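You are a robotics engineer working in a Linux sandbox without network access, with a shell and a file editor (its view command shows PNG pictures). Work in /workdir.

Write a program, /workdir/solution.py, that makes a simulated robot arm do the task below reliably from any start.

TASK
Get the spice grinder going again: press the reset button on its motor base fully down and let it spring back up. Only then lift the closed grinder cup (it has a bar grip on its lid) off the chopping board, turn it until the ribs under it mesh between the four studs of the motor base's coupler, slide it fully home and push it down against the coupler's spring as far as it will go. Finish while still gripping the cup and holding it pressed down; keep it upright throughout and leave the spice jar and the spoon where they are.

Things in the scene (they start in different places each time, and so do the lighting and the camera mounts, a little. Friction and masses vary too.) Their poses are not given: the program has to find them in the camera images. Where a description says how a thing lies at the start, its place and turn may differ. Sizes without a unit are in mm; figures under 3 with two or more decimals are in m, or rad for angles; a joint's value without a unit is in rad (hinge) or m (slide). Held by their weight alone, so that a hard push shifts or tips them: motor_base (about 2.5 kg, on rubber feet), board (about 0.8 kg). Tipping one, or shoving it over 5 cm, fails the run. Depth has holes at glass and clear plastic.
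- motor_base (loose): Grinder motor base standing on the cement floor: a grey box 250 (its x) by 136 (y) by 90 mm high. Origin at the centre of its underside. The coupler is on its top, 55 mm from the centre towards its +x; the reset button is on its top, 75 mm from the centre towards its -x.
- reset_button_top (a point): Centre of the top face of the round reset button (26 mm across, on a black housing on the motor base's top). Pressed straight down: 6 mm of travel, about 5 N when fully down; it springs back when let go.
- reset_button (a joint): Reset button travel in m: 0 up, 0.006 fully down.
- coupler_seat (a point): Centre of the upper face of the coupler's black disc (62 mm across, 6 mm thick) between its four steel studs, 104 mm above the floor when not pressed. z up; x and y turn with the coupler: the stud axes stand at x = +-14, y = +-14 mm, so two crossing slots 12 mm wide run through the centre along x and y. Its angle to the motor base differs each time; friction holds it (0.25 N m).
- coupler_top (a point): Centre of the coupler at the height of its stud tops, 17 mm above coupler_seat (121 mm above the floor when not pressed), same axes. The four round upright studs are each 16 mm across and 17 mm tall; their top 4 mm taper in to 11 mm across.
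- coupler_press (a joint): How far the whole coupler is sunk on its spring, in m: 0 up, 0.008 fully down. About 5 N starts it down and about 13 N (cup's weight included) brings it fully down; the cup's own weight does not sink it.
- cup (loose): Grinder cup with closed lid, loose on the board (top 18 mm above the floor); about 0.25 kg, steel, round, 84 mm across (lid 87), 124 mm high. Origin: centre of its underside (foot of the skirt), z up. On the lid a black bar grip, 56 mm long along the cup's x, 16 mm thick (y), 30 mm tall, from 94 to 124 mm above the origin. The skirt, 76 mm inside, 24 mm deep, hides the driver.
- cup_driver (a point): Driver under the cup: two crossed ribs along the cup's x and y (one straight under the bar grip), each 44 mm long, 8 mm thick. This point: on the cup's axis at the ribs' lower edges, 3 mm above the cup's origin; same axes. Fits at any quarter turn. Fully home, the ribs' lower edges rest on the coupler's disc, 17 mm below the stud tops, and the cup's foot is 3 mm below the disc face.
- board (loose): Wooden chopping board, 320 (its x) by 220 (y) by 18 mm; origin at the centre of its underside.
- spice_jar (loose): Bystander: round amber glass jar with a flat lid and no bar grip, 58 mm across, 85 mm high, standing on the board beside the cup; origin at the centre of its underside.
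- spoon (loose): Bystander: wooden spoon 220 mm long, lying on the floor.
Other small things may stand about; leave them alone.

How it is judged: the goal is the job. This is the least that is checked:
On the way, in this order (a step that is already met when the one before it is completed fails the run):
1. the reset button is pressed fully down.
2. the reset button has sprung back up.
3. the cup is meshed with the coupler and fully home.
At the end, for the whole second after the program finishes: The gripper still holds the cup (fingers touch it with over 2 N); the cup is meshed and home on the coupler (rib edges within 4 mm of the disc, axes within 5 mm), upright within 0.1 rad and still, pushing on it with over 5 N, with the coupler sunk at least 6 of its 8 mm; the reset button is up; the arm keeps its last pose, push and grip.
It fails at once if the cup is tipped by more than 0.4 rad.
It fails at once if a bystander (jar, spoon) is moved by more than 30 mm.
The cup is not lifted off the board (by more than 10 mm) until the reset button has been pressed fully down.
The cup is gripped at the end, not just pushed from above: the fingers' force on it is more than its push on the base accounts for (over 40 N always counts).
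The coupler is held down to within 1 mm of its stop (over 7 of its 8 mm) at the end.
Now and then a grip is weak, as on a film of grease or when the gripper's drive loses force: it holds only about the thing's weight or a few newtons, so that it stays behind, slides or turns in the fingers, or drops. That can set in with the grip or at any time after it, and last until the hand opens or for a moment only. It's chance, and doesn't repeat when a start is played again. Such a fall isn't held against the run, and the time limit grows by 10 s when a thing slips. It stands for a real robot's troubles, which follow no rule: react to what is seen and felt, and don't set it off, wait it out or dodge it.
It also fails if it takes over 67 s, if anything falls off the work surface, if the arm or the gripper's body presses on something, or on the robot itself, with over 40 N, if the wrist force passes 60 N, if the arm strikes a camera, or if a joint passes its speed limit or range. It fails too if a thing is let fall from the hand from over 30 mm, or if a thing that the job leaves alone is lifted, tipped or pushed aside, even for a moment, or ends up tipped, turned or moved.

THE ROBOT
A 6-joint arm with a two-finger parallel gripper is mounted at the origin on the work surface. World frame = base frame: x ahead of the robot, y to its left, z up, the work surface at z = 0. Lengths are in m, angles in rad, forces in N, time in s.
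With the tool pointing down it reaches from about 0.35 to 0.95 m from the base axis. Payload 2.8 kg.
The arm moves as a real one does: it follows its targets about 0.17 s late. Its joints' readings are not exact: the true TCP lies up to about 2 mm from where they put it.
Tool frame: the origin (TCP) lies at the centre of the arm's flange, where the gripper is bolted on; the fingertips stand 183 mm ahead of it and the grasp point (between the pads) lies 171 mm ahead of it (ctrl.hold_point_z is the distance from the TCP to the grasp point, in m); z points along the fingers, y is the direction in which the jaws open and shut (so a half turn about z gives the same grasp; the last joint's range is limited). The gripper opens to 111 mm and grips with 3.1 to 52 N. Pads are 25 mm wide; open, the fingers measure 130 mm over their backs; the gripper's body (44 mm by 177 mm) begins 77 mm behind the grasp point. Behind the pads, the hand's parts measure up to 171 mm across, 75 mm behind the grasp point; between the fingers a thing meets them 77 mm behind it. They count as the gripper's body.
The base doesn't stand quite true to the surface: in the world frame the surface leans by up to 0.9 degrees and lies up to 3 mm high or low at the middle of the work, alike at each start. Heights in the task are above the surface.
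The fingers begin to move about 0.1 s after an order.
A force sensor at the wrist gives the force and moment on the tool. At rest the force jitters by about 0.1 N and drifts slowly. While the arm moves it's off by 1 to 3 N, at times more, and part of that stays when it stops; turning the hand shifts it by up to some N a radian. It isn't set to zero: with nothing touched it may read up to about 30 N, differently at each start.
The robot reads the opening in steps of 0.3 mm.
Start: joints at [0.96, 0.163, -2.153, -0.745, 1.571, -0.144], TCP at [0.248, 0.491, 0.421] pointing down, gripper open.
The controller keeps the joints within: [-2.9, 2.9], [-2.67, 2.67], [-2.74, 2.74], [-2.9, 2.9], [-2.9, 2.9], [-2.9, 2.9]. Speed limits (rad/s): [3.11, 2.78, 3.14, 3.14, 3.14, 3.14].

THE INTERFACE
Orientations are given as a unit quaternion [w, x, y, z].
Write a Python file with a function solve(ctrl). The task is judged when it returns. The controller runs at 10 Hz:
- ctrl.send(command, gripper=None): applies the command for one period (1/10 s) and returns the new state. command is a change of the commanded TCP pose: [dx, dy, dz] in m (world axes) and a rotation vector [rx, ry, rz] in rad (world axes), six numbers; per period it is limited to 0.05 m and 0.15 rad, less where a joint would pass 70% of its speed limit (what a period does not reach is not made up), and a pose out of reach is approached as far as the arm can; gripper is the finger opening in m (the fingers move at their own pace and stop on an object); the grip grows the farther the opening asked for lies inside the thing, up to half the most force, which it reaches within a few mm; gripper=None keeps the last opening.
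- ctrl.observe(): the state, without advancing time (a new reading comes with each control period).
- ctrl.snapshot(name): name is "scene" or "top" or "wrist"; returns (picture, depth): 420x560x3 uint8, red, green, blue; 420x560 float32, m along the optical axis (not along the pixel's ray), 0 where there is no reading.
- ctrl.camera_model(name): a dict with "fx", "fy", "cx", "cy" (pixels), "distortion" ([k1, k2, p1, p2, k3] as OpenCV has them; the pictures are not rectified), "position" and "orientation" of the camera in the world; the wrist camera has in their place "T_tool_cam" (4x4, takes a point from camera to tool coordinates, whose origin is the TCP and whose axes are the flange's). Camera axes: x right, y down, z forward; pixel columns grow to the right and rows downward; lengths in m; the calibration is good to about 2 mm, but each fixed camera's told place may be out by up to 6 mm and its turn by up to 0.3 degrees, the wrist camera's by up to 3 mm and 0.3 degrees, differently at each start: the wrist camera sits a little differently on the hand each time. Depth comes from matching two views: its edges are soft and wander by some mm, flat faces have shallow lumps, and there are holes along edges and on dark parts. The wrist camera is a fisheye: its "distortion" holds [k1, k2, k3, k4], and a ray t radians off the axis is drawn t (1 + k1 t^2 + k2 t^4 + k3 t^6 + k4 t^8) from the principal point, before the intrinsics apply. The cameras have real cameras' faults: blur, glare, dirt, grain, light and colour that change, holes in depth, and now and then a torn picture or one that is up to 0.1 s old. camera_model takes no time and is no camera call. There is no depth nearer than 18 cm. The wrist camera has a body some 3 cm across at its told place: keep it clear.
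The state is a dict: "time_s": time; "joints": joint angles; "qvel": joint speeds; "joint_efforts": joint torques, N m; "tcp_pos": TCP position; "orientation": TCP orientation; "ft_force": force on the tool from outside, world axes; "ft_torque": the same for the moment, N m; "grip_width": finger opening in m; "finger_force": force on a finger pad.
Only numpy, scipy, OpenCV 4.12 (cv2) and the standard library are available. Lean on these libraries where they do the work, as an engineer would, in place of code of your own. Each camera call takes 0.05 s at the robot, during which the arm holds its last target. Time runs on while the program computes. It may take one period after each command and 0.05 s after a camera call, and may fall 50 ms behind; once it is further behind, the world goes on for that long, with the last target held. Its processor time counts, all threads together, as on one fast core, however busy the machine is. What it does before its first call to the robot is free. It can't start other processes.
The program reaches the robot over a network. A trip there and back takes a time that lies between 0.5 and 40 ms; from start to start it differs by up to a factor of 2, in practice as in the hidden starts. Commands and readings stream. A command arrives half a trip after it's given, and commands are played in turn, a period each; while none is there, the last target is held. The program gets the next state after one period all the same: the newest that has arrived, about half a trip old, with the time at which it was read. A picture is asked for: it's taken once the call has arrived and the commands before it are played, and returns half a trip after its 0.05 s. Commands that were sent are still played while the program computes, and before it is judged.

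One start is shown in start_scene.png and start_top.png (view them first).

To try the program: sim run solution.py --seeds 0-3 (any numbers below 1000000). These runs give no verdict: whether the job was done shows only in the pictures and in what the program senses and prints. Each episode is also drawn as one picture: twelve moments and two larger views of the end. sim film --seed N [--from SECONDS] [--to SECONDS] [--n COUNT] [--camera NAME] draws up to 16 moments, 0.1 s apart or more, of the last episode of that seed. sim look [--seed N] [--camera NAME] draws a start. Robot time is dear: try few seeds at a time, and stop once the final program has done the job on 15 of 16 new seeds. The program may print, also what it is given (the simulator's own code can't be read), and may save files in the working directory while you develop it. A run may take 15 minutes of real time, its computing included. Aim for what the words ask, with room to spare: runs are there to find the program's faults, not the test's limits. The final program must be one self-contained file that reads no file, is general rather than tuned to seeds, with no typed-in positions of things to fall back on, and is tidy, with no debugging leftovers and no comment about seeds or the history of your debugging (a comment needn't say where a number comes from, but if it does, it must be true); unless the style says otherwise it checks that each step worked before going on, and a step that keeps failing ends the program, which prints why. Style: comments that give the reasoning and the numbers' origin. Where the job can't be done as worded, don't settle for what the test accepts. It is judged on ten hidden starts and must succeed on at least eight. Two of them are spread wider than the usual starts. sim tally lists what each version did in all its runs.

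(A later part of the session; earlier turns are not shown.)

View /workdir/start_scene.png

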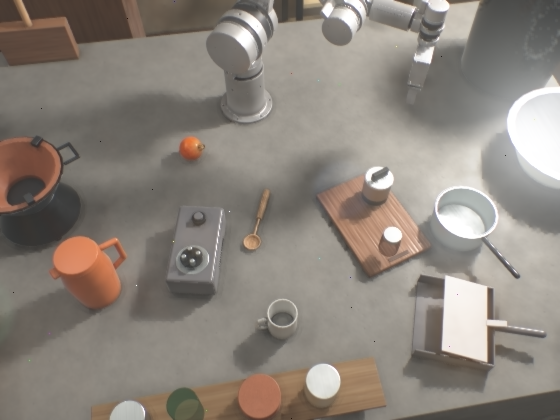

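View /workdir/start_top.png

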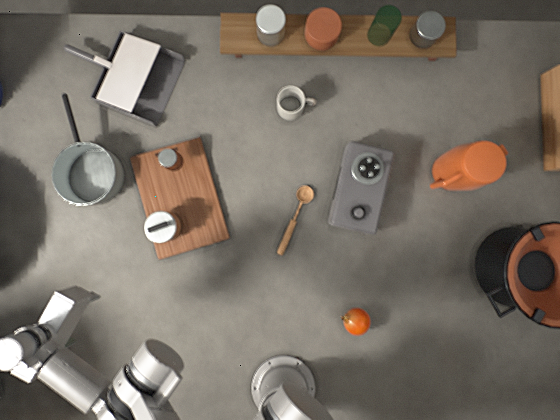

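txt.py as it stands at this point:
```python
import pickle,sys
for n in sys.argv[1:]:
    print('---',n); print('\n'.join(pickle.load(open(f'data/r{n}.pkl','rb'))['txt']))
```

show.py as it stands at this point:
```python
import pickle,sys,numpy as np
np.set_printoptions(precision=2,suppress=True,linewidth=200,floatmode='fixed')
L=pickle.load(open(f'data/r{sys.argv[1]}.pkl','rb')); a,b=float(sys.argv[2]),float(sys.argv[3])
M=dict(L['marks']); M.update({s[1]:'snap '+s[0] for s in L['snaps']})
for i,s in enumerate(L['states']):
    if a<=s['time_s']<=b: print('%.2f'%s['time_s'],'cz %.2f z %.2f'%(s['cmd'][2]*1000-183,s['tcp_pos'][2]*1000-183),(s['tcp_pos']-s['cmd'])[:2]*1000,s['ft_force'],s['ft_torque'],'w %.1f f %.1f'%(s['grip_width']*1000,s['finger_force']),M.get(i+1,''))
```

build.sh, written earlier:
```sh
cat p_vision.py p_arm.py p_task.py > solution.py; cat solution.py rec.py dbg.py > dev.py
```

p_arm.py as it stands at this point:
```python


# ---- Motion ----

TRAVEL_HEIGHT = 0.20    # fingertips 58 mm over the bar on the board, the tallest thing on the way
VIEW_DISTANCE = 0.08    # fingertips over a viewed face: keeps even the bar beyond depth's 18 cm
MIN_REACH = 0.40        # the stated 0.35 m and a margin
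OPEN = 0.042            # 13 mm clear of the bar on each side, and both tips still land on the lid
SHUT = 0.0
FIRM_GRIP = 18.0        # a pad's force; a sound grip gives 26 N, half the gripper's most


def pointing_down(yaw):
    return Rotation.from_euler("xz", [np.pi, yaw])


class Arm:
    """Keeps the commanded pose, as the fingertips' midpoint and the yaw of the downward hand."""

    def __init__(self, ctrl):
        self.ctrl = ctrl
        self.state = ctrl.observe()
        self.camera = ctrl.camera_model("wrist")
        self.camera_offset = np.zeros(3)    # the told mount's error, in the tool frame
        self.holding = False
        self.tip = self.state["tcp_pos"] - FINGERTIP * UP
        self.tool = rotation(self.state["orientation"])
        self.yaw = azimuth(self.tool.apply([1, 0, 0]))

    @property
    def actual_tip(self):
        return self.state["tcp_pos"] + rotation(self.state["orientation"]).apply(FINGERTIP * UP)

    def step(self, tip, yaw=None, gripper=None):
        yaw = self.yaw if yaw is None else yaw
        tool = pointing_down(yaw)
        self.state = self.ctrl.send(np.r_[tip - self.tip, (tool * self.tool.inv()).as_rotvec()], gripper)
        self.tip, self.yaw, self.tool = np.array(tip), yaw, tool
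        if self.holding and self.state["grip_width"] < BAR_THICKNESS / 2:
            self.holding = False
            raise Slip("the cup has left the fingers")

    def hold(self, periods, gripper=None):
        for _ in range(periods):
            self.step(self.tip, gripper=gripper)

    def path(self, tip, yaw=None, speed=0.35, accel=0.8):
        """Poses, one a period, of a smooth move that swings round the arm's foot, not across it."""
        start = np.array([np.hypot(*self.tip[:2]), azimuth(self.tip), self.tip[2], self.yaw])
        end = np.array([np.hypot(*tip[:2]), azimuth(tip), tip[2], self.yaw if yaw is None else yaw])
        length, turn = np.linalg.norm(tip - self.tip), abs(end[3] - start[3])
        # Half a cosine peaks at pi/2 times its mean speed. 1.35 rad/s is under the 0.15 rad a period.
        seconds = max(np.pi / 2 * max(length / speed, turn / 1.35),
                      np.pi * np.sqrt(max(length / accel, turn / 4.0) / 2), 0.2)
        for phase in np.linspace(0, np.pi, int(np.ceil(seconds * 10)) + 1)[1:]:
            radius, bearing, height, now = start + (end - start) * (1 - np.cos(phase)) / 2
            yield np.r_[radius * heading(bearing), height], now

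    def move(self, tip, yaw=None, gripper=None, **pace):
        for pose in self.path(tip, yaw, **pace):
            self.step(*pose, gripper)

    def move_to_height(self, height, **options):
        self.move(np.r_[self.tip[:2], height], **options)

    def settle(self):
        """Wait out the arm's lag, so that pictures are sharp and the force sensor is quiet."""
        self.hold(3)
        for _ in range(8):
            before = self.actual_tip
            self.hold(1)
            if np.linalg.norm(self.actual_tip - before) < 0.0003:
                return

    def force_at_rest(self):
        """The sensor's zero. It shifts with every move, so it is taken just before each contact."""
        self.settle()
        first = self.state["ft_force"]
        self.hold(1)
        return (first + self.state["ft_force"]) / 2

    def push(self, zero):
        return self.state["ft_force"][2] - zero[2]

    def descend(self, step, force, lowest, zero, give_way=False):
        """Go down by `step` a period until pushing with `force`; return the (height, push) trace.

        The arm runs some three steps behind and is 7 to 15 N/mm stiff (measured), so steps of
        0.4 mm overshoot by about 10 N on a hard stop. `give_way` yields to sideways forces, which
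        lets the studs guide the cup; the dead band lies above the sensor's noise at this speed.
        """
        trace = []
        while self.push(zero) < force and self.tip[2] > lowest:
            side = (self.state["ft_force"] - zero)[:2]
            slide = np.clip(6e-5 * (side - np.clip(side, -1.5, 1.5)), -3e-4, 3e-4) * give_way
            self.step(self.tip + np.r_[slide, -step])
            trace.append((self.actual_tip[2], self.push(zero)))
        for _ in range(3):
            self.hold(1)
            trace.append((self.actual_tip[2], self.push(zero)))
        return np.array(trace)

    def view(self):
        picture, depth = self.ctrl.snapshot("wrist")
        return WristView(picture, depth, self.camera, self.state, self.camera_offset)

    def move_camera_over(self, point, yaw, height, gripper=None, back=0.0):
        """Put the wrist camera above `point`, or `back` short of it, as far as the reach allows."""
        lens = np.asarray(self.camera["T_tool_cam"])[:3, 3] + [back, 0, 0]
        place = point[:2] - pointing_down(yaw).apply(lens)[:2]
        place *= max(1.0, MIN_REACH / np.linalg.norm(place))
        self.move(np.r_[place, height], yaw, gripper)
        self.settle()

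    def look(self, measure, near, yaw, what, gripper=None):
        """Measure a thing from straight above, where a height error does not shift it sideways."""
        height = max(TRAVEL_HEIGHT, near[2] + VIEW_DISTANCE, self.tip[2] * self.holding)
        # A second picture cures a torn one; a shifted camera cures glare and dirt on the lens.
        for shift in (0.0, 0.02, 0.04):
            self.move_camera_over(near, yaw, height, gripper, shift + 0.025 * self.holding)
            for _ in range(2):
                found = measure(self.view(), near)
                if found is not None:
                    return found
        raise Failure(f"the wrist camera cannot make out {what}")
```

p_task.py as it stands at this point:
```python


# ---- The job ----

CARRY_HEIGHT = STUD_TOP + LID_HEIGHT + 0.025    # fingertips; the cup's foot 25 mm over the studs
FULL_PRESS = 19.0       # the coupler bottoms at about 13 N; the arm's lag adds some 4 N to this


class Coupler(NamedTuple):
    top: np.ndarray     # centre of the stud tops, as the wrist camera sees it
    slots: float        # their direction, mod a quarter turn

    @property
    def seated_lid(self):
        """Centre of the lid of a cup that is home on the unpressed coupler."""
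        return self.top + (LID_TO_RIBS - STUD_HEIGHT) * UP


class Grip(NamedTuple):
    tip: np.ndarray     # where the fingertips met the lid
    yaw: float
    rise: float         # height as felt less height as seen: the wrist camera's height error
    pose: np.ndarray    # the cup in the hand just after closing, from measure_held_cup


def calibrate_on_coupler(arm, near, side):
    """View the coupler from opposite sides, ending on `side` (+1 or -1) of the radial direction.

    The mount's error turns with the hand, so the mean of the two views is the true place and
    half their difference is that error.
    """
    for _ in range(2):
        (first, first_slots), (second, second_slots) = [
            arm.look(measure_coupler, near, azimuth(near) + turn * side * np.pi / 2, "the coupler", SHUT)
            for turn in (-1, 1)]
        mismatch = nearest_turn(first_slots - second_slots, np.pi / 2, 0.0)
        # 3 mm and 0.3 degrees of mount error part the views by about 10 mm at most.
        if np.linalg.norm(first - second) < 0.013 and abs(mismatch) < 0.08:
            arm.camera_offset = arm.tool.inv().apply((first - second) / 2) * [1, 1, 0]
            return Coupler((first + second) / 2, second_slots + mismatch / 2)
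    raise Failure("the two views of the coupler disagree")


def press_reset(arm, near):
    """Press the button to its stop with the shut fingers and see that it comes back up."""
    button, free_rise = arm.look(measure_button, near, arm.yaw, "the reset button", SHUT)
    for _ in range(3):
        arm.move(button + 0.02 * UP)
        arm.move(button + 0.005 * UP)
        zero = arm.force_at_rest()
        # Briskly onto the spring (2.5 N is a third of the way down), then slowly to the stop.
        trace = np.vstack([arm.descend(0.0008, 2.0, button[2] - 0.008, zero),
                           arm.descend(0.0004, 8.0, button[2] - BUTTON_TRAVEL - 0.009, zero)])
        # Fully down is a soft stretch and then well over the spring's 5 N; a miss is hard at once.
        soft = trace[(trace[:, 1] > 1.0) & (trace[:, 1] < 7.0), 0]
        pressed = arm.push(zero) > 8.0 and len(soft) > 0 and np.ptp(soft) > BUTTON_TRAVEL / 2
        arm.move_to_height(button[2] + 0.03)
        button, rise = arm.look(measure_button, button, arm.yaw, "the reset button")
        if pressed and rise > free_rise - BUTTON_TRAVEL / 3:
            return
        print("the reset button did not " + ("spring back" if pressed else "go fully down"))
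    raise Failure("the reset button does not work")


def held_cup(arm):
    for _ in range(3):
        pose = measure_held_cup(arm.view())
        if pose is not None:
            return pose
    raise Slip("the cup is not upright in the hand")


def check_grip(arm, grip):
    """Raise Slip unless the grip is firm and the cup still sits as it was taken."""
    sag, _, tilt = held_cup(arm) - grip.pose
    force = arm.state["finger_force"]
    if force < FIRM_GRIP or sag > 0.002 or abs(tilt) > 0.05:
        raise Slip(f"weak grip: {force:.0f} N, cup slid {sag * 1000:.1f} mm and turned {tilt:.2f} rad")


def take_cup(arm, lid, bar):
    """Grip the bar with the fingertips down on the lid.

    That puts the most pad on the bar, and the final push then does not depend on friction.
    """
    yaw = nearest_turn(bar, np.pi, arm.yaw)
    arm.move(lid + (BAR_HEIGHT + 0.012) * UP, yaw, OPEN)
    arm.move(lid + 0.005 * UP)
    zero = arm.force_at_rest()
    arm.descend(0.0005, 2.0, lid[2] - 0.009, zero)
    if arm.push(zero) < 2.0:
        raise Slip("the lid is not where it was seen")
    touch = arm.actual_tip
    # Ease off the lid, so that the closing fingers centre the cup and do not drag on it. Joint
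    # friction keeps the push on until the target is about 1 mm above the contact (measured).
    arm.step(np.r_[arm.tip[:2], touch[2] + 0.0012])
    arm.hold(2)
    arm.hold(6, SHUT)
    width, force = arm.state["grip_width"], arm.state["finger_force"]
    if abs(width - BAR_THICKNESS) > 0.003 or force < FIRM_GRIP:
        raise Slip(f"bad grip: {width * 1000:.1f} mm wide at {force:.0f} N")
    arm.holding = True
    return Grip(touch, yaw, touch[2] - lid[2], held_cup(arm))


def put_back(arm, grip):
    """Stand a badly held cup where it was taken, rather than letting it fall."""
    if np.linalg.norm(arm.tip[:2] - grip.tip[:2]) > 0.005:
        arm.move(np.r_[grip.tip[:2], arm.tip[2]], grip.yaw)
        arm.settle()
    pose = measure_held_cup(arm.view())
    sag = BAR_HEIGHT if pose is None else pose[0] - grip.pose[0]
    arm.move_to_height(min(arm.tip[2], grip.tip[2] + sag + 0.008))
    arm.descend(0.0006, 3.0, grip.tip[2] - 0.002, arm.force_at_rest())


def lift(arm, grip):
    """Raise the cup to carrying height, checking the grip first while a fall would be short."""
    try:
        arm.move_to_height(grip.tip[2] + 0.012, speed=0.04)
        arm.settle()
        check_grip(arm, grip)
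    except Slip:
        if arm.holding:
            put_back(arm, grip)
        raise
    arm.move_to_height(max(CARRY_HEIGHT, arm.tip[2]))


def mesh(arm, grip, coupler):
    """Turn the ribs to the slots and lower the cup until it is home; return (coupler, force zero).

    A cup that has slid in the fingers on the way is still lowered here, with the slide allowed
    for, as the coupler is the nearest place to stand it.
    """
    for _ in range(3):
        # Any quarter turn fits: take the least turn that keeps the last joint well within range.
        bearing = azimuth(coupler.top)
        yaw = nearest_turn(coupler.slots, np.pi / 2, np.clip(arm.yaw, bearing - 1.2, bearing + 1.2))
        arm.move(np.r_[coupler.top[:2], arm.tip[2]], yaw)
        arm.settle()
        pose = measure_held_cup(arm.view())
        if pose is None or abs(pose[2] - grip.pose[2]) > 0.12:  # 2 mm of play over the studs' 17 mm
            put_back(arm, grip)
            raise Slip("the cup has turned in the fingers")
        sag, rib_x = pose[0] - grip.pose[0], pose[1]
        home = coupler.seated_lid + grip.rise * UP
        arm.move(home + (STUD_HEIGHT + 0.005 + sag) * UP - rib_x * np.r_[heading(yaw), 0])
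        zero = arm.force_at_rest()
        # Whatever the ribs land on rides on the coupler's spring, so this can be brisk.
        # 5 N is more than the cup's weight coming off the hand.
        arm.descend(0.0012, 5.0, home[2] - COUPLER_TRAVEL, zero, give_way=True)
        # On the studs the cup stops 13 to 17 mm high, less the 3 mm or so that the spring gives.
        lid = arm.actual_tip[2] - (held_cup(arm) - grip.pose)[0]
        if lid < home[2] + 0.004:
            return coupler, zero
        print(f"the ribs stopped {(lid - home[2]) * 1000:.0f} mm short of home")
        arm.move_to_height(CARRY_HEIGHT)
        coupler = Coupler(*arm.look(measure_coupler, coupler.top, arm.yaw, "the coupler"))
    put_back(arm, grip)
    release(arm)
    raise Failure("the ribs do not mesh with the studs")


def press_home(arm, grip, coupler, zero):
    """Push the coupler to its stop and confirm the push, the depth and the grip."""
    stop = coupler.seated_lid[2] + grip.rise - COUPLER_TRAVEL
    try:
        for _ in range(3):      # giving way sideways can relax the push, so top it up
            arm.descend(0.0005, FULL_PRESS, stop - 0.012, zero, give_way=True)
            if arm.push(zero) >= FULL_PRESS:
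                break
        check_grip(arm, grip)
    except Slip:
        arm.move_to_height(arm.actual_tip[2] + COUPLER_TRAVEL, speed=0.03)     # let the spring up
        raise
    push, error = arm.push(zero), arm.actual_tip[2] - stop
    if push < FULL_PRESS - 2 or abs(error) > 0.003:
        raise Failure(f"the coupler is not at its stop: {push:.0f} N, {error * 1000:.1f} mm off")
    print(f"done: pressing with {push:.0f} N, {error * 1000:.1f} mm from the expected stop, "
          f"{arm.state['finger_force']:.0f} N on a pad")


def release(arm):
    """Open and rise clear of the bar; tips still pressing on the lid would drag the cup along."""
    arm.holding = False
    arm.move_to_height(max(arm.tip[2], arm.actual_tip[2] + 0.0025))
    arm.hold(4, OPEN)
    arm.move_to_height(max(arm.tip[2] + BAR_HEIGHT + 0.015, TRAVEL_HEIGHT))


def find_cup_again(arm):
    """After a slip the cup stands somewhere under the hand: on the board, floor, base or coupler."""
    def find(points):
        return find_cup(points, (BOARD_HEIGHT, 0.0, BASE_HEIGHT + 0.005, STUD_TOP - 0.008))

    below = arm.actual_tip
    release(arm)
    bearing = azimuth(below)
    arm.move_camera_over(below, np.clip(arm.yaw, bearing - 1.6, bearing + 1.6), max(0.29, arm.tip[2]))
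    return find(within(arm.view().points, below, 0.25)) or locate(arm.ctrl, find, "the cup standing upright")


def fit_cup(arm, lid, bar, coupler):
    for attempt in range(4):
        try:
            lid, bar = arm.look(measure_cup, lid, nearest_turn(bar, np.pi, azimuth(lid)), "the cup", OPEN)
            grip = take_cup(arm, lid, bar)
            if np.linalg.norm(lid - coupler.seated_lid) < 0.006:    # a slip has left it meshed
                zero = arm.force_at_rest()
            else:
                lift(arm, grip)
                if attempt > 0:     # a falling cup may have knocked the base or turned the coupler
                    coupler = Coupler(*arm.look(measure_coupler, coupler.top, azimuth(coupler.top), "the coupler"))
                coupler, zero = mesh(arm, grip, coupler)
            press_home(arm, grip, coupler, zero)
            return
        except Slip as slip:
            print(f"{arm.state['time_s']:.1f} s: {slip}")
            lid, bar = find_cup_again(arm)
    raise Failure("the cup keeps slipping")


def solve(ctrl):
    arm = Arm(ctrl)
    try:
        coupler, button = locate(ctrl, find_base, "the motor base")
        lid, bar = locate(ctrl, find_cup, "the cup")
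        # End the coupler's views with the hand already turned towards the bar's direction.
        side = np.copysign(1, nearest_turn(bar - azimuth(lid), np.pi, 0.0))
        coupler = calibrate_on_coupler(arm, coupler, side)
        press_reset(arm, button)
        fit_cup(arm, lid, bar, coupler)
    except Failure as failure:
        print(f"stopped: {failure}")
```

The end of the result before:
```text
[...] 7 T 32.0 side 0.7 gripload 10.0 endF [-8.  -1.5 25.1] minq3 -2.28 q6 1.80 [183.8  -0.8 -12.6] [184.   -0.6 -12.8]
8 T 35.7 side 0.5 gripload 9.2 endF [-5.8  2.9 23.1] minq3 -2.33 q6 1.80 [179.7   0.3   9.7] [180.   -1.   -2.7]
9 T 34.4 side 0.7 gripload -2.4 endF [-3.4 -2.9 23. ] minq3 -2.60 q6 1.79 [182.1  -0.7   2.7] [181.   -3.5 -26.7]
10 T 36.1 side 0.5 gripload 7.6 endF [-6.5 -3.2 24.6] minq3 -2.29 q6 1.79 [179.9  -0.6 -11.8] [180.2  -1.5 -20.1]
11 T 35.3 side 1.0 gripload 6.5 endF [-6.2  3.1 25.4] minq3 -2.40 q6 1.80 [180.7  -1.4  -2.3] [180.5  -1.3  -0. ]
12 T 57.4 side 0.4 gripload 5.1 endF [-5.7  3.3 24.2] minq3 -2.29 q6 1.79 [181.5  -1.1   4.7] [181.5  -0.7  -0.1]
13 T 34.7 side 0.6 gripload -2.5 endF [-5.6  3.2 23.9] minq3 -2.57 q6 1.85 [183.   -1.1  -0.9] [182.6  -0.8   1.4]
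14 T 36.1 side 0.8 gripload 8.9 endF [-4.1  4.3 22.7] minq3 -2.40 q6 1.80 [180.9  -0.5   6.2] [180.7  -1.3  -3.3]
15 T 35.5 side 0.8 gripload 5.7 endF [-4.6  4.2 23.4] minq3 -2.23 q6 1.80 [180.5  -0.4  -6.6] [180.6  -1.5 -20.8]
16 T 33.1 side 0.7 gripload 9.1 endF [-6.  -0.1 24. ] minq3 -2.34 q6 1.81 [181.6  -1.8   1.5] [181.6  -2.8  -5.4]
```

```bash
cd /workdir; python3 txt.py 12; python3 show.py 12 22.8 25 | cut -c1-120;  python3 show.py 12 31.5 40| cut -c1-120; python3 show.py 12 9.5 16 | cut -c1-80; ls pics | grep _14
```

```bash
cd /workdir; cp pics/film_*_14.png a.png
```

View /workdir/a.png

```text
--- 12
4.3 measure_coupler (array([ 665.1, -159.5,  122.3]), 0.534)
8.6 measure_coupler (array([ 665.9, -158.6,  121.6]), 0.535)
8.6 calibrate_on_coupler [ 0.6  0.2 -0. ]
10.2 measure_button (array([ 541.3, -196.2,  111.3]), 0.022)
16.6 measure_button (array([ 541.4, -196.4,  111.2]), 0.021)
19.5 measure_cup (array([563.4, 195.5, 112.7]), -3.029)
28.8 measure_cup (array([562.1, 208.7, 112.7]), -3.026)
33.4 measure_held_cup [181.5  -1.1   4.7]
33.4 take_cup -1.3
34.6 measure_held_cup [193.4  -0.1   2. ]
34.6 measure_held_cup [193.7  -0.3   0.2]
41.1 measure_cup (array([562.5, 209.9, 112.6]), -3.037)
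45.8 measure_held_cup [181.5   0.1   7.8]
45.8 take_cup -1.3
47.0 measure_held_cup [181.6  -0.    5.8]
50.0 measure_coupler (array([ 665.8, -158.4,  122.1]), 0.535)
51.9 measure_held_cup [181.6  -0.1   6.2]
55.4 measure_held_cup [181.6  -0.2   4.5]
57.4 measure_held_cup [181.5  -0.7  -0.1]
22.88 cz 110.18 z 111.76 [0.08 0.16] [ 4.58  3.79 -1.79] [-0.07  0.02 -0.10] w 42.1 f 0.0 
22.98 cz 109.68 z 111.33 [0.10 0.17] [2.89 3.81 1.70] [-0.02  0.29 -0.07] w 42.1 f 1.8 
23.07 cz 109.68 z 111.30 [0.22 0.20] [1.76 3.39 5.04] [ 0.05  0.53 -0.06] w 42.1 f 3.5 
23.18 cz 109.68 z 111.29 [0.30 0.21] [1.64 3.26 6.79] [ 0.07  0.63 -0.06] w 42.1 f 4.3 
23.27 cz 109.68 z 111.29 [0.31 0.21] [1.53 3.21 6.82] [ 0.06  0.61 -0.05] w 42.1 f 4.3 
23.38 cz 112.49 z 111.28 [0.31 0.22] [1.57 3.16 6.76] [ 0.06  0.62 -0.06] w 42.1 f 4.2 
23.48 cz 112.49 z 111.28 [0.31 0.22] [1.61 3.22 6.80] [ 0.07  0.63 -0.06] w 42.1 f 4.2 
23.57 cz 112.49 z 111.29 [0.31 0.21] [1.56 3.22 6.78] [ 0.06  0.63 -0.06] w 42.1 f 4.2 
23.68 cz 112.49 z 111.29 [0.31 0.21] [1.62 3.28 6.78] [ 0.06  0.63 -0.06] w 42.1 f 4.2 
23.77 cz 112.49 z 111.29 [0.31 0.25] [3.93 6.04 4.42] [ 0.57  0.11 -0.11] w 37.9 f 3.1 
23.88 cz 112.49 z 111.33 [0.36 0.15] [ 5.15 -0.53  6.45] [-0.69 -0.08 -0.12] w 26.8 f 4.7 
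23.98 cz 112.49 z 111.27 [0.31 0.23] [4.45 3.62 3.56] [ 0.21 -0.08 -0.13] w 16.0 f 27.8 
24.07 cz 112.49 z 111.27 [0.32 0.20] [4.66 2.63 3.17] [-0.07 -0.02 -0.11] w 16.0 f 12.2 
24.18 cz 112.49 z 111.28 [0.32 0.19] [4.59 2.43 3.01] [-0.14 -0.01 -0.11] w 16.0 f 9.2 
24.27 cz 113.13 z 111.27 [0.32 0.19] [4.63 2.44 3.02] [-0.16 -0.01 -0.11] w 16.0 f 9.0 
24.38 cz 113.78 z 111.27 [0.32 0.19] [4.67 2.41 3.12] [-0.14 -0.02 -0.11] w 16.0 f 9.0 
24.48 cz 113.78 z 111.27 [0.32 0.19] [4.68 2.46 3.15] [-0.16 -0.01 -0.13] w 16.0 f 9.0 
24.57 cz 113.78 z 111.23 [0.33 0.15] [5.68 0.63 5.67] [-0.51 -0.15 -0.12] w 20.1 f 3.7 
24.68 cz 113.78 z 111.30 [0.23 0.16] [4.44 1.24 3.11] [-0.40 -0.00 -0.11] w 31.2 f 2.5 
24.77 cz 113.78 z 111.34 [0.17 0.15] [4.82 2.32 1.61] [-0.28 -0.05 -0.12] w 40.2 f 1.8 
24.88 cz 117.06 z 111.38 [-0.01  0.14] [ 5.52  3.59 -0.22] [-0.04 -0.19 -0.13] w 41.8 f 0.7 
24.98 cz 126.41 z 112.37 [-0.40  0.06] [ 4.83  4.05 -2.15] [-0.06  0.01 -0.11] w 42.1 f 0.0 
31.54 cz 113.17 z 114.78 [0.08 0.15] [ 4.42  3.80 -1.76] [-0.06  0.02 -0.11] w 42.1 f 0.0 
31.64 cz 112.67 z 114.31 [0.08 0.15] [ 4.19  3.95 -1.73] [-0.07  0.03 -0.11] w 42.1 f 0.0 
31.74 cz 112.17 z 113.80 [0.08 0.15] [ 4.37  4.05 -1.64] [-0.06  0.02 -0.11] w 42.1 f 0.0 
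31.84 cz 111.67 z 113.26 [0.08 0.15] [ 4.59  4.09 -1.89] [-0.06  0.03 -0.10] w 42.1 f 0.0 
31.94 cz 111.17 z 112.75 [0.08 0.15] [ 4.51  3.88 -2.07] [-0.08  0.03 -0.11] w 42.1 f 0.0 
32.04 cz 110.67 z 112.25 [0.08 0.15] [ 4.45  3.87 -2.07] [-0.07  0.04 -0.11] w 42.1 f 0.0 
32.14 cz 110.17 z 111.74 [0.08 0.15] [ 4.19  3.60 -2.03] [-0.07  0.02 -0.11] w 42.1 f 0.0 
32.24 cz 109.67 z 111.38 [0.12 0.16] [2.74 3.30 1.82] [ 0.00  0.35 -0.06] w 42.1 f 2.0 
32.34 cz 109.67 z 111.34 [0.23 0.20] [1.87 3.40 5.29] [ 0.03  0.55 -0.05] w 42.1 f 3.6 
32.44 cz 109.67 z 111.33 [0.29 0.21] [1.41 3.41 6.73] [ 0.05  0.62 -0.05] w 42.1 f 4.4 
32.54 cz 109.67 z 111.33 [0.31 0.22] [1.34 3.28 6.64] [ 0.04  0.62 -0.05] w 42.1 f 4.4 
32.64 cz 112.53 z 111.32 [0.32 0.21] [1.34 3.37 6.58] [ 0.03  0.63 -0.06] w 42.1 f 4.4 
32.74 cz 112.53 z 111.32 [0.31 0.21] [1.41 3.32 6.62] [ 0.04  0.63 -0.05] w 42.1 f 4.4 
32.84 cz 112.53 z 111.33 [0.31 0.21] [1.32 3.31 6.57] [ 0.05  0.63 -0.05] w 42.1 f 4.4 
32.94 cz 112.53 z 111.33 [0.32 0.22] [1.41 3.30 6.53] [ 0.03  0.63 -0.06] w 42.1 f 4.4 
33.04 cz 112.53 z 111.33 [0.31 0.25] [3.96 6.55 4.18] [ 0.55  0.11 -0.11] w 37.9 f 3.2 
33.14 cz 112.53 z 111.38 [0.38 0.15] [ 6.05 -0.76  5.66] [-0.78 -0.19 -0.11] w 26.8 f 4.6 
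33.24 cz 112.53 z 111.31 [0.32 0.22] [4.72 4.17 3.77] [ 0.19 -0.10 -0.14] w 16.0 f 28.4 
33.34 cz 112.53 z 111.32 [0.32 0.20] [4.56 3.15 3.07] [ 0.03 -0.02 -0.11] w 16.0 f 19.7 
33.44 cz 112.53 z 111.32 [0.33 0.20] [4.63 3.30 3.00] [ 0.02 -0.01 -0.12] w 16.0 f 18.7 snap wrist
33.62 cz 113.56 z 111.31 [0.33 0.20] [4.57 3.10 3.01] [ 0.01 -0.00 -0.12] w 16.0 f 18.6 
33.73 cz 116.26 z 111.32 [0.33 0.20] [4.59 3.27 2.99] [ 0.01 -0.02 -0.12] w 16.0 f 18.6 
33.83 cz 119.60 z 111.38 [0.16 0.17] [5.32 3.92 0.44] [ 0.22 -0.23 -0.14] w 16.0 f 17.6 
33.92 cz 122.30 z 112.40 [-0.50  0.02] [ 4.69  3.80 -4.26] [ 0.03 -0.01 -0.12] w 16.0 f 18.5 
34.02 cz 123.33 z 116.63 [-1.00 -0.09] [ 5.30  3.91 -3.10] [ 0.04  0.03 -0.10] w 16.0 f 18.6 
34.12 cz 123.33 z 120.53 [-1.39 -0.18] [ 4.62  3.90 -3.66] [ 0.03  0.03 -0.11] w 16.0 f 18.6 
34.23 cz 123.33 z 122.10 [-1.60 -0.23] [ 4.48  4.17 -3.85] [ 0.00  0.02 -0.11] w 16.0 f 18.6 
34.33 cz 123.33 z 122.68 [-1.04 -0.10] [ 4.23  3.82 -3.80] [-0.06  0.06 -0.10] w 16.0 f 18.6 
34.42 cz 123.33 z 123.14 [-0.54  0.01] [ 4.80  3.45 -3.56] [-0.05  0.07 -0.10] w 16.0 f 18.6 
34.52 cz 123.33 z 123.36 [-0.29  0.07] [ 4.30  3.47 -3.52] [-0.06  0.07 -0.10] w 16.0 f 18.6 
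34.62 cz 123.33 z 123.50 [-0.14  0.11] [ 4.38  3.66 -3.69] [-0.06  0.08 -0.11] w 16.0 f 18.6 snap wrist
34.90 cz 123.33 z 123.68 [0.03 0.14] [ 4.52  3.42 -3.78] [-0.05  0.10 -0.10] w 16.0 f 18.6 
35.00 cz 123.33 z 123.70 [0.05 0.14] [ 4.50  3.37 -3.83] [-0.07  0.08 -0.10] w 16.0 f 18.6 
35.10 cz 123.33 z 123.72 [0.06 0.18] [ 4.49  3.40 -3.77] [-0.09  0.07 -0.11] w 16.0 f 18.6 
35.20 cz 123.33 z 123.72 [0.06 0.19] [ 4.41  3.44 -3.73] [-0.07  0.07 -0.10] w 16.0 f 18.6 
35.30 cz 123.33 z 123.72 [0.07 0.18] [ 4.47  3.33 -3.82] [-0.08  0.06 -0.09] w 16.0 f 18.6 
35.40 cz 123.33 z 123.72 [0.07 0.18] [ 4.41  3.34 -3.76] [-0.08  0.07 -0.12] w 16.0 f 18.6 
35.50 cz 123.33 z 123.71 [0.07 0.18] [ 4.42  3.36 -3.76] [-0.07  0.07 -0.11] w 16.0 f 18.6 
35.60 cz 122.73 z 123.97 [0.06 0.18] [ 4.42  3.49 -3.83] [-0.09  0.07 -0.11] w 16.0 f 18.6 
35.70 cz 122.13 z 124.22 [0.06 0.18] [ 4.54  3.11 -3.38] [-0.10  0.07 -0.11] w 16.0 f 18.6 
35.80 cz 121.53 z 124.22 [0.06 0.18] [ 4.50  3.25 -3.48] [-0.11  0.08 -0.11] w 16.0 f 18.6 
35.90 cz 120.93 z 124.22 [0.06 0.18] [ 4.47  3.30 -3.47] [-0.09  0.06 -0.11] w 16.0 f 18.6 
36.00 cz 120.33 z 124.23 [0.06 0.18] [ 4.49  3.26 -3.55] [-0.10  0.07 -0.11] w 16.0 f 18.6 
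36.10 cz 119.73 z 124.32 [0.14 0.20] [ 4.09  3.34 -3.43] [-0.07  0.09 -0.12] w 16.0 f 18.6 
36.20 cz 119.13 z 123.67 [0.43 0.25] [ 4.43  2.81 -0.17] [-0.15  0.04 -0.11] w 16.0 f 18.6 
36.30 cz 119.13 z 122.06 [0.58 0.29] [ 4.62  3.72 -0.05] [-0.08  0.02 -0.10] w 16.0 f 18.6 
36.40 cz 119.13 z 120.90 [0.67 0.32] [ 4.35  3.70 -0.25] [-0.02  0.02 -0.11] w 16.0 f 18.6 
36.50 cz 119.13 z 120.57 [0.70 0.32] [ 4.28  3.45 -0.60] [-0.00  0.04 -0.11] w 16.0 f 18.6 
36.60 cz 121.10 z 120.56 [0.71 0.33] [ 4.19  3.55 -1.02] [-0.01  0.07 -0.10] w 16.0 f 18.6 
36.70 cz 123.07 z 120.57 [0.71 0.33] [ 4.22  3.47 -1.02] [ 0.00  0.09 -0.08] w 16.0 f 18.6 
36.80 cz 123.07 z 120.56 [0.71 0.33] [ 4.22  3.55 -1.05] [ 0.01  0.08 -0.11] w 16.0 f 18.6 
36.90 cz 123.07 z 120.48 [0.54 0.29] [ 4.60  3.73 -2.48] [-0.08  0.02 -0.10] w 20.1 f 0.0 
37.00 cz 123.07 z 121.64 [0.35 0.25] [ 4.27  4.10 -2.24] [-0.07  0.02 -0.11] w 31.2 f 0.0 
37.10 cz 123.07 z 122.96 [0.26 0.23] [ 4.61  3.31 -2.13] [-0.07  0.02 -0.10] w 40.2 f 0.0 
37.20 cz 126.88 z 123.52 [0.19 0.21] [ 4.50  3.54 -1.98] [-0.06  0.00 -0.11] w 41.8 f 0.0 
37.30 cz 137.55 z 124.05 [-0.11  0.14] [ 4.55  3.46 -2.10] [-0.06  0.00 -0.12] w 42.1 f 0.0 
37.40 cz 152.97 z 127.35 [-1.10 -0.08] [ 4.82  3.70 -2.40] [-0.06  0.01 -0.11] w 42.1 f 0.0 
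37.50 cz 170.09 z 137.73 [-1.36 -0.15] [ 3.86  3.95 -1.92] [-0.07  0.02 -0.09] w 42.1 f 0.0 
37.60 cz 185.52 z 153.57 [-1.05 -0.07] [ 4.73  3.55 -2.41] [-0.08  0.01 -0.10] w 42.1 f 0.0 
37.70 cz 196.19 z 170.56 [-1.00 -0.06] [ 5.04  4.76 -1.40] [-0.07  0.02 -0.11] w 42.1 f 0.0 
37.80 cz 200.00 z 185.68 [-1.10 -0.08] [ 4.72  3.62 -1.94] [-0.07  0.02 -0.12] w 42.1 f 0.0 
37.90 cz 202.71 z 196.03 [1.02 0.53] [ 5.44  3.17 -1.42] [-0.07  0.01 -0.11] w 42.1 f 0.0 
38.00 cz 210.53 z 200.29 [6.91 2.25] [ 4.98  3.99 -1.67] [-0.07 -0.01 -0.11] w 42.1 f 0.0 
38.10 cz 222.50 z 204.23 [14.85  4.68] [ 4.92  3.49 -2.60] [-0.07  0.01 -0.11] w 42.1 f 0.0 
38.20 cz 237.19 z 213.92 [21.75  7.04] [ 5.59  3.64 -2.19] [-0.07 -0.01 -0.12] w 42.1 f 0.0 
38.30 cz 252.81 z 226.32 [24.65  8.59] [ 3.68  3.30 -1.55] [-0.06  0.02 -0.12] w 42.1 f 0.0 
38.40 cz 267.50 z 241.47 [24.79  9.49] [ 4.04  3.81 -2.24] [-0.07  0.02 -0.12] w 42.1 f 0.0 
38.50 cz 279.47 z 257.45 [22.02  9.61] [ 4.93  4.56 -1.87] [-0.07  0.04 -0.11] w 42.1 f 0.0 
38.60 cz 287.29 z 272.36 [16.61  8.88] [ 4.06  4.22 -2.32] [-0.07  0.05 -0.12] w 42.1 f 0.0 
38.70 cz 290.00 z 284.46 [9.26 7.29] [ 5.35  3.37 -0.77] [-0.07  0.05 -0.12] w 42.1 f 0.0 
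38.80 cz 290.00 z 291.74 [3.25 4.95] [ 4.50  4.26 -1.40] [-0.08  0.06 -0.11] w 42.1 f 0.0 
38.90 cz 290.00 z 292.71 [0.82 2.86] [ 4.22  4.16 -1.54] [-0.07  0.04 -0.11] w 42.1 f 0.0 
39.00 cz 290.00 z 291.07 [0.49 1.55] [ 4.16  3.02 -2.37] [-0.06  0.02 -0.10] w 42.1 f 0.0 
39.10 cz 290.00 z 290.36 [0.48 0.83] [ 4.46  3.38 -2.24] [-0.07  0.02 -0.11] w 42.1 f 0.0 
39.20 cz 290.00 z 290.07 [0.48 0.48] [ 4.56  3.74 -1.82] [-0.07  0.03 -0.12] w 42.1 f 0.0 
39.30 cz 290.00 z 289.90 [0.47 0.31] [ 4.69  3.70 -1.74] [-0.07  0.02 -0.12] w 42.1 f 0.0 snap wrist
39.48 cz 286.57 z 289.73 [0.45 0.16] [ 4.72  3.80 -1.62] [-0.07  0.02 -0.12] w 42.1 f 0.0 
39.58 cz 276.82 z 288.50 [-0.04 -0.17] [ 5.14  3.67 -1.76] [-0.06 -0.00 -0.11] w 42.1 f 0.0 
39.68 cz 262.22 z 286.48 [-1.21 -0.73] [ 4.98  3.69 -1.02] [-0.07  0.03 -0.12] w 42.1 f 0.0 
39.78 cz 245.00 z 278.84 [-1.24 -1.11] [ 4.91  3.61 -0.88] [-0.07  0.03 -0.12] w 42.1 f 0.0 
39.88 cz 227.78 z 264.09 [-0.81 -1.40] [ 4.36  3.45 -2.00] [-0.07  0.03 -0.11] w 42.1 f 0.0 
39.98 cz 213.18 z 247.05 [-0.36 -1.62] [ 3.64  4.53 -1.07] [-0.06  0.03 -0.11] w 42.1 f 0.0 
9.53 cz 200.03 z 201.65 [28.15 10.66] [ 4.52  4.32 -2.58] [-0.05  0.11  0.09] w 
9.62 cz 200.00 z 202.13 [16.48  7.60] [ 3.85  4.73 -2.39] [-0.05  0.11  0.08] w 
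9.72 cz 200.00 z 202.51 [6.63 5.02] [ 4.42  4.29 -1.65] [-0.04  0.12  0.07] w 0.
9.82 cz 200.00 z 202.08 [2.35 2.91] [ 4.89  3.79 -2.07] [-0.04  0.10  0.08] w 0.
9.93 cz 200.00 z 201.00 [1.04 1.62] [ 4.33  4.25 -2.27] [-0.04  0.08  0.07] w 0.
10.03 cz 200.00 z 200.64 [0.58 0.95] [ 4.51  4.23 -2.21] [-0.03  0.07  0.08] w 0
10.12 cz 200.00 z 200.49 [0.37 0.58] [ 4.81  3.90 -1.86] [-0.04  0.08  0.08] w 0
10.22 cz 200.00 z 200.41 [0.26 0.36] [ 4.70  3.99 -1.78] [-0.03  0.08  0.06] w 0
10.41 cz 197.93 z 200.35 [0.05 2.56] [ 4.79  3.85 -1.98] [-0.03  0.08  0.08] w 0
10.51 cz 191.97 z 200.83 [-0.38  8.67] [ 4.52  3.96 -1.74] [-0.01  0.08  0.07] w
10.61 cz 182.83 z 201.33 [-0.86 16.00] [ 4.59  4.04 -1.03] [-0.01  0.08  0.08] w
10.71 cz 171.63 z 195.66 [-0.56 21.87] [ 5.22  4.36 -1.63] [-0.00  0.08  0.07] w
10.81 cz 159.70 z 184.09 [ 0.21 25.09] [ 5.58  3.72 -1.72] [-0.02  0.08  0.07] w
10.91 cz 148.50 z 170.97 [ 0.96 25.40] [ 4.03  4.87 -1.25] [-0.03  0.06  0.08] w
11.01 cz 139.36 z 158.70 [ 1.25 22.83] [ 5.85  4.90 -1.29] [-0.04  0.08  0.08] w
11.11 cz 133.40 z 147.23 [ 0.77 17.59] [ 5.40  3.82 -1.24] [-0.06  0.08  0.09] w
11.21 cz 131.33 z 137.69 [-0.31 10.28] [ 4.92  3.75 -2.67] [-0.07  0.08  0.08] w
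11.31 cz 129.13 z 131.77 [-1.28  4.28] [ 4.93  3.28 -1.90] [-0.05  0.07  0.08] w
11.41 cz 123.83 z 129.69 [-1.53  1.80] [ 4.62  4.23 -1.86] [-0.05  0.07  0.08] w
11.51 cz 118.53 z 128.40 [-1.05  1.08] [ 4.23  3.98 -1.23] [-0.04  0.06  0.07] w
11.61 cz 116.33 z 124.69 [-0.30  0.68] [ 4.88  4.45 -1.63] [-0.03  0.06  0.07] w
11.71 cz 116.33 z 119.80 [0.29 0.38] [ 5.06  3.95 -1.93] [-0.03  0.08  0.07] w 0
11.81 cz 116.33 z 117.14 [0.57 0.22] [ 4.87  3.73 -2.22] [-0.04  0.08  0.06] w 0
11.91 cz 116.33 z 117.16 [0.68 0.17] [ 4.62  4.02 -2.05] [-0.04  0.07  0.08] w 0
12.01 cz 116.33 z 117.31 [0.70 0.16] [ 4.57  3.93 -2.06] [-0.04  0.07  0.07] w 0
12.11 cz 116.33 z 117.34 [0.71 0.15] [ 4.60  3.88 -2.16] [-0.03  0.08  0.07] w 0
12.21 cz 115.53 z 117.35 [0.69 0.07] [ 4.70  4.07 -2.22] [-0.04  0.08  0.08] w 0
12.31 cz 114.73 z 117.57 [ 0.54 -0.46] [ 4.64  4.00 -1.91] [-0.04  0.08  0.08] w
12.41 cz 113.93 z 117.87 [ 0.60 -0.61] [ 4.47  3.83 -1.77] [-0.03  0.09  0.06] w
12.51 cz 113.13 z 117.03 [ 0.70 -0.66] [ 5.00  3.79 -1.95] [-0.05  0.08  0.07] w
12.61 cz 112.33 z 115.75 [ 0.80 -0.71] [ 4.72  3.84 -1.93] [-0.04  0.08  0.07] w
12.71 cz 111.53 z 114.23 [ 0.44 -0.52] [ 4.90  4.01 -1.77] [-0.04  0.08  0.08] w
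12.81 cz 110.73 z 113.06 [ 0.14 -0.37] [ 4.64  4.09 -1.71] [-0.03  0.08  0.08] w
12.91 cz 109.93 z 112.24 [ 0.08 -0.33] [ 4.44  4.46 -1.71] [-0.03  0.06  0.09] w
13.01 cz 109.13 z 111.39 [ 0.03 -0.30] [ 4.45  4.40 -1.97] [-0.04  0.06  0.07] w
13.11 cz 108.33 z 110.55 [-0.01 -0.29] [ 4.67  4.29 -1.85] [-0.04  0.09  0.06] w
13.21 cz 107.53 z 109.81 [-0.01 -0.29] [ 3.92  4.70 -0.13] [0.07 0.23 0.09] w 0.
13.31 cz 106.73 z 109.04 [-0.01 -0.28] [3.14 3.62 0.30] [-0.06  0.34  0.10] w 0.
13.41 cz 106.73 z 108.25 [-0.01 -0.28] [2.95 3.83 0.58] [-0.07  0.35  0.08] w 0.
13.51 cz 106.73 z 107.64 [ 0.01 -0.29] [3.26 3.45 1.06] [-0.09  0.28  0.08] w 0.
13.61 cz 106.73 z 107.47 [ 0.01 -0.29] [3.43 3.57 1.07] [-0.09  0.28  0.08] w 0.
13.71 cz 106.33 z 107.47 [-0.01 -0.28] [3.47 3.47 1.05] [-0.08  0.27  0.06] w 0.
13.81 cz 105.93 z 107.52 [-0.03 -0.27] [3.03 3.50 1.00] [-0.09  0.36  0.07] w 0.
13.91 cz 105.53 z 107.27 [-0.05 -0.26] [3.04 2.79 1.29] [-0.23  0.40  0.07] w 0.
14.01 cz 105.13 z 106.62 [-0.01 -0.28] [3.53 2.86 1.72] [-0.23  0.35  0.07] w 0.
14.11 cz 104.73 z 106.11 [ 0.01 -0.29] [3.64 2.90 1.71] [-0.25  0.32  0.08] w 0.
14.21 cz 104.33 z 105.76 [ 0.01 -0.28] [3.53 3.00 1.87] [-0.24  0.32  0.08] w 0.
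14.31 cz 103.93 z 105.42 [-0.00 -0.28] [3.70 2.91 2.15] [-0.23  0.32  0.08] w 0.
14.41 cz 103.53 z 105.04 [-0.01 -0.28] [3.83 2.93 2.42] [-0.24  0.31  0.09] w 0.
14.51 cz 103.13 z 104.64 [-0.01 -0.27] [3.51 3.01 2.45] [-0.25  0.31  0.07] w 0.
14.61 cz 102.73 z 104.30 [ 0.01 -0.28] [1.23 3.89 6.44] [0.00 0.79 0.09] w 0.5 f
14.71 cz 102.73 z 104.18 [-0.02 -0.27] [-2.95  5.41 12.56] [0.38 1.62 0.09] w 0.
14.81 cz 102.73 z 104.13 [-0.04 -0.25] [-4.73  6.30 14.88] [0.55 2.01 0.08] w 0.
14.91 cz 102.73 z 104.13 [-0.06 -0.24] [-4.85  6.39 15.12] [0.56 2.05 0.09] w 0.
15.01 cz 106.42 z 104.13 [-0.07 -0.24] [-4.88  6.39 15.12] [0.56 2.05 0.09] w 0.
15.11 cz 116.07 z 104.13 [-0.07 -0.25] [-4.81  6.31 15.09] [0.56 2.05 0.09] w 0.
15.21 cz 127.99 z 105.08 [-0.42 -0.01] [6.83 2.27 2.51] [-0.40 -0.45  0.06] w 0.
15.31 cz 137.64 z 110.64 [-1.71  0.71] [ 5.70  4.40 -2.38] [-0.10 -0.04  0.08] w
15.41 cz 141.33 z 122.04 [-2.45  1.11] [ 4.57  3.57 -1.51] [-0.02  0.09  0.07] w
15.51 cz 143.56 z 133.74 [-1.94 -2.31] [ 5.12  3.16 -0.96] [-0.05  0.08  0.06] w
15.61 cz 149.92 z 140.27 [ -2.39 -10.86] [ 4.38  3.91 -1.36] [-0.08  0.08  0.08]
15.71 cz 159.44 z 143.46 [ -2.90 -19.65] [ 3.97  3.26 -2.60] [-0.07  0.09  0.07]
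15.81 cz 170.67 z 149.48 [ -2.53 -25.46] [ 3.75  5.21 -2.70] [-0.07  0.06  0.08]
15.91 cz 181.89 z 159.99 [ -1.62 -27.38] [ 4.76  3.79 -2.55] [-0.05  0.07  0.06]
film_28_14.png
```

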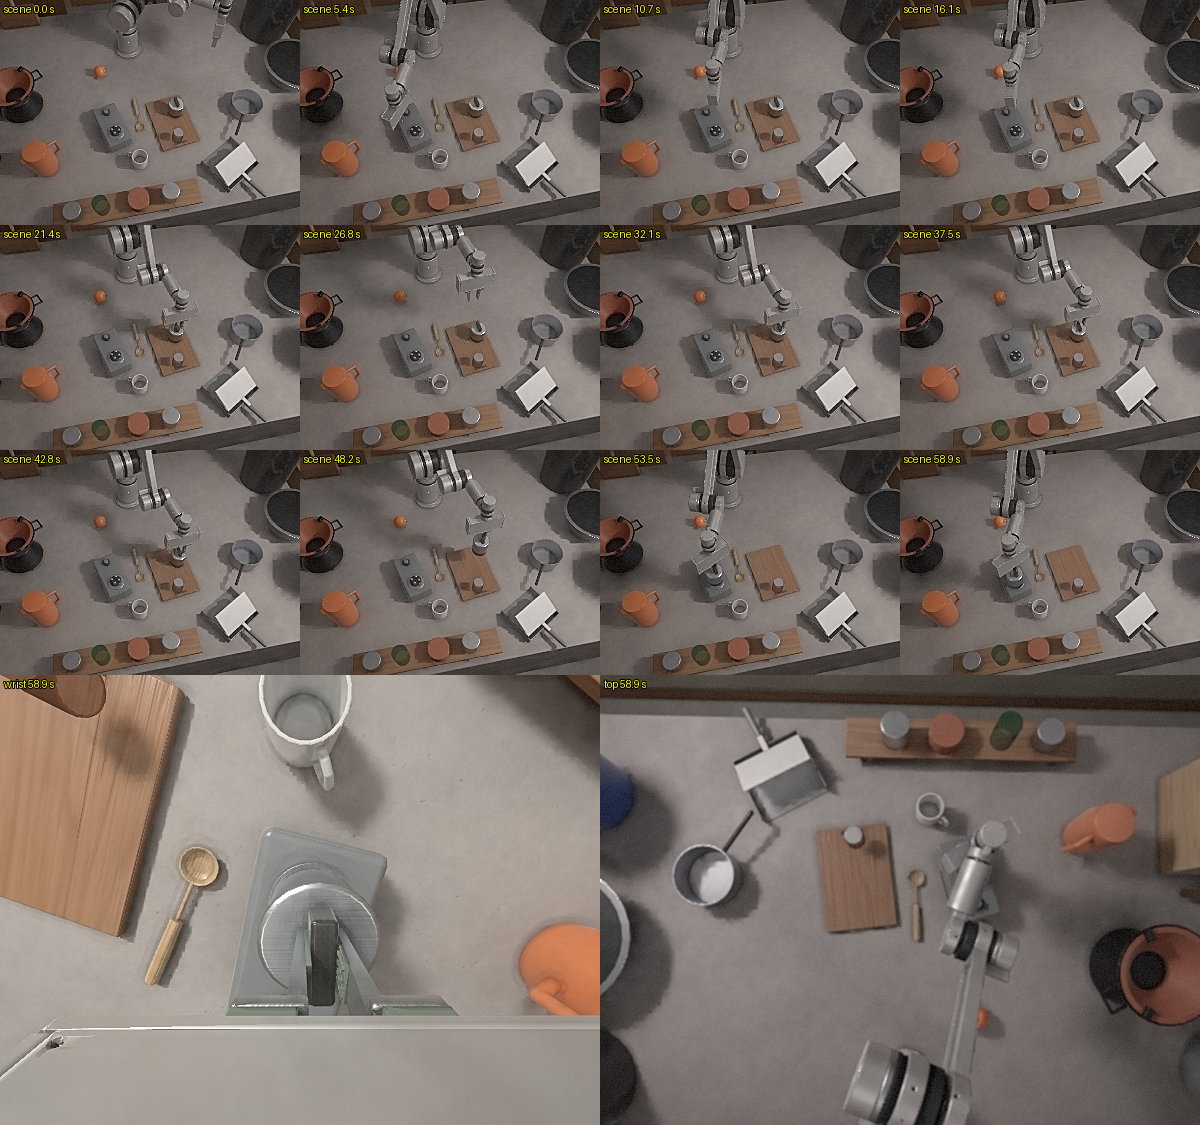

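```bash
cd /workdir; cat > sub.py <<'E'
def sub(f,*pairs):
    s=open(f).read()
    for a,b in pairs:
        assert s.count(a)==1,a
        s=s.replace(a,b)
    open(f,'w').write(s)
def between(f,a,b,new):
    s=open(f).read(); i=s.index(a); j=s.index(b,i) ; open(f,'w').write(s[:i]+new+s[j:])
E
python3 - <<'E'
from sub import *
sub('p_arm.py',("FIRM_GRIP = 18.0 ","FIRM_GRIP = 23.0 "))
between('p_arm.py','    def settle','    def force_at_rest','''    def settle(self):
        """Wait out the arm's lag, so that pictures are sharp and the force sensor is quiet."""
        for _ in range(2):
            self.hold(3)
            for _ in range(8):
                before = self.actual_tip
                self.hold(1)
                if np.linalg.norm(self.actual_tip - before) < 0.0003:
                    break
            tool = rotation(self.state["orientation"])
            if np.linalg.norm(self.actual_tip - self.tip) < 0.006 and (tool * self.tool.inv()).magnitude() < 0.02:
                return
            # The controller drops what a period cannot reach: take up its pose and go the rest.
            goal = self.tip, self.yaw
            self.adopt_pose(self.yaw)
            self.move(*goal)
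        raise Failure(f"the arm cannot reach {np.round(self.tip, 3)}")

''')
between('p_arm.py','        self.tip = self.state','    @property','''        self.adopt_pose(azimuth(self.state["tcp_pos"]))

    def adopt_pose(self, yaw_near):
        self.tip = self.state["tcp_pos"] - FINGERTIP * UP
        self.tool = rotation(self.state["orientation"])
        self.yaw = nearest_turn(azimuth(self.tool.apply([1, 0, 0])), 2 * np.pi, yaw_near)

''')
between('p_task.py','def take_cup','def put_back','''def let_go(arm):
    """Open the fingers just off the lid, as tips that still press on it would drag the cup along.

    Joint friction keeps a push on until the target is some 3 mm above the contact (measured).
    """
    arm.holding = False
    arm.step(np.r_[arm.tip[:2], arm.actual_tip[2] + 0.005])
    arm.hold(2)
    arm.hold(4, OPEN)


def take_cup(arm, lid, bar):
    """Grip the bar with the fingertips down on the lid.

    That puts the most pad on the bar, and the final push then does not depend on friction.
    """
    yaw = nearest_turn(bar, np.pi, arm.yaw)
    arm.move(lid + (BAR_HEIGHT + 0.012) * UP, yaw, OPEN)
    arm.move(lid + 0.005 * UP)
    for _ in range(3):
        zero = arm.force_at_rest()
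        arm.descend(0.0005, 3.0, lid[2] - 0.009, zero)
        if arm.push(zero) < 2.0:
            raise Slip("the lid is not where it was seen")
        touch = arm.actual_tip
        arm.hold(7, SHUT)
        width, force = arm.state["grip_width"], arm.state["finger_force"]
        if abs(width - BAR_THICKNESS) > 0.003:
            raise Slip(f"the fingers closed to {width * 1000:.1f} mm, not on the bar")
        if force > FIRM_GRIP:
            arm.holding = True
            return Grip(touch, yaw, touch[2] - lid[2], zero, held_cup(arm))
        print(f"{arm.state['time_s']:.1f} s: only {force:.0f} N on a pad, gripping again")
        let_go(arm)
    raise Slip("the grip stays weak")


''')
between('p_task.py','def release','def solve','''def find_cup_again(arm):
    """After a slip the cup stands somewhere under the hand: on the board, floor, base or coupler."""
    def find(points):
        return find_cup(points, (BOARD_HEIGHT, 0.0, BASE_HEIGHT + 0.005, STUD_TOP - 0.008))

    below = arm.actual_tip
    let_go(arm)
    arm.move_to_height(below[2] + BAR_HEIGHT + 0.02)    # straight up until clear of the bar
    arm.move_camera_over(below, arm.yaw, max(TRAVEL_HEIGHT, below[2] + VIEW_DISTANCE))
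    return find(within(arm.view().points, below, 0.25)) or locate(arm.ctrl, find, "the cup standing upright")


def fit_cup(arm, lid, bar, coupler):
    """Take the cup from wherever it stands and press it home, starting over after a slip."""
    first_place = lid
    for _ in range(4):
        try:
            lid, bar = arm.look(measure_cup, lid, nearest_turn(bar, np.pi, azimuth(lid)), "the cup", OPEN)
            grip = take_cup(arm, lid, bar)
            zero = grip.zero
            if np.linalg.norm(lid - coupler.seated_lid) > 0.006:    # else a slip has left it meshed
                lift(arm, grip)
                if np.linalg.norm(lid - first_place) > 0.04:    # it fell, perhaps against the base
                    coupler = look_past_cup(arm, coupler)
                coupler, zero = mesh(arm, grip, coupler)
            press_home(arm, grip, coupler, zero)
            return
        except Slip as slip:
            print(f"{arm.state['time_s']:.1f} s: {slip}")
            lid, bar = find_cup_again(arm)
    raise Failure("the cup keeps slipping")


''')
sub('p_task.py',
('''    pose: np.ndarray ''','''    zero: np.ndarray    # the force sensor's reading with the hand empty
    pose: np.ndarray '''),
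('(2.5 N is a third of the way down)','(2 N is about a third of the way down)'),
('bearing - 1.2, bearing + 1.2','bearing - 0.8, bearing + 0.8'),
('''        coupler = Coupler(*arm.look(measure_coupler, coupler.top, arm.yaw, "the coupler"))
    put_back(arm, grip)
    release(arm)
''','''        coupler = look_past_cup(arm, coupler)
    put_back(arm, grip)
    let_go(arm)
'''),
('''def mesh(''','''def look_past_cup(arm, coupler):
    """Measure the coupler afresh with the cup in the hand."""
    return Coupler(*arm.look(measure_coupler, coupler.top, azimuth(coupler.top), "the coupler"))


def mesh('''),
('abs(error) > 0.003:','abs(error) > 0.004:'),
)
sub('p_arm.py',('''        height = max(TRAVEL_HEIGHT, near[2] + VIEW_DISTANCE, self.tip[2] * self.holding)
''','''        height, back = max(TRAVEL_HEIGHT, near[2] + VIEW_DISTANCE), 0.0
        if self.holding:    # stay high and stand back: the cup's wall is 34 mm from the lens' plumb line
            height, back = self.tip[2], 0.025
'''),('shift + 0.025 * self.holding','back + shift'))
E
sh build.sh
cat > inj.py <<'E'

_send=Rec.send; ST={'n':0,'done':False,'phase':None}
def _phase(name):
    f=globals()[name]
    def g(*a,**k):
        ST['phase']=name; ST['n']=0
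        try: return f(*a,**k)
        finally: ST['phase']=None
    globals()[name]=g
for _n in ('mesh','press_home','lift'): _phase(_n)
def send(s,cmd,gripper=None):
    ST['n']+=1
    if MODE[0]=='drop' and not ST['done'] and ST['phase']==MODE[1]:
        if ST['n']==MODE[2]: gripper=0.022
        if ST['n']==MODE[2]+3: gripper=0.; ST['done']=True
    st=_send(s,cmd,gripper)
    if MODE[0]=='weak' and not ST['done'] and ST['phase']=='press_home': st=dict(st,finger_force=9.); ST['seen']=1
    if MODE[0]=='weak' and ST.get('seen') and ST['phase'] is None: ST['done']=True
    return st
Rec.send=send
if MODE[0]=='off':
    _c=calibrate_on_coupler
    def calibrate_on_coupler(*a):
        c=_c(*a); return Coupler(c.top+[MODE[1],0,0],c.slots+MODE[2])
E
i=0; for m in "('drop','mesh',9)" "('drop','mesh',27)" "('weak',)" "('off',0.007,0.6)"; do i=$((i+1)); (cat dev.py; echo "MODE=$m"; cat inj.py) > inj$i.py; echo "== $m"; sim run inj$i.py --seeds $((30+i)); done
```

```text
== ('drop','mesh',9)
seed 31: ran (31.04 s, 0.05 s of it while the program computed)
  peaks (forces smoothed over 0.04 s; joint_speed as a share of its limit): {'wrist_N': 22.12, 'joint_speed': 0.45}
  printed:
    27.0 s: the cup has left the fingers
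    stopped: cannot find the cup standing upright
    log 17
seed 31 drawn, picture: /workdir/pics/film_29_31.png
1 run
== ('drop','mesh',27)
seed 32: ran (44.22 s)
  peaks (forces smoothed over 0.04 s; joint_speed as a share of its limit): {'wrist_N': 27.64, 'joint_speed': 0.45}
  printed:
    32.2 s: weak grip: 26 N, cup slid 23.7 mm and turned -0.05 rad
    done: pressing with 24 N, 0.8 mm from the expected stop, 30 N on a pad
    log 18
seed 32 drawn, picture: /workdir/pics/film_30_32.png
1 run
== ('weak',)
seed 33: ran (48.21 s)
  peaks (forces smoothed over 0.04 s; joint_speed as a share of its limit): {'wrist_N': 25.37, 'joint_speed': 0.45}
  printed:
    36.1 s: weak grip: 9 N, cup slid -0.1 mm and turned -0.01 rad
    done: pressing with 25 N, 1.2 mm from the expected stop, 26 N on a pad
    log 19
seed 33 drawn, picture: /workdir/pics/film_31_33.png
1 run
== ('off',0.007,0.6)
seed 34: ran (40.52 s)
  peaks (forces smoothed over 0.04 s; joint_speed as a share of its limit): {'wrist_N': 27.5, 'joint_speed': 0.46}
  printed:
    the ribs stopped 14 mm short of home
    done: pressing with 26 N, -0.9 mm from the expected stop, 29 N on a pad
    log 20
seed 34 drawn, picture: /workdir/pics/film_32_34.png
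1 run
```

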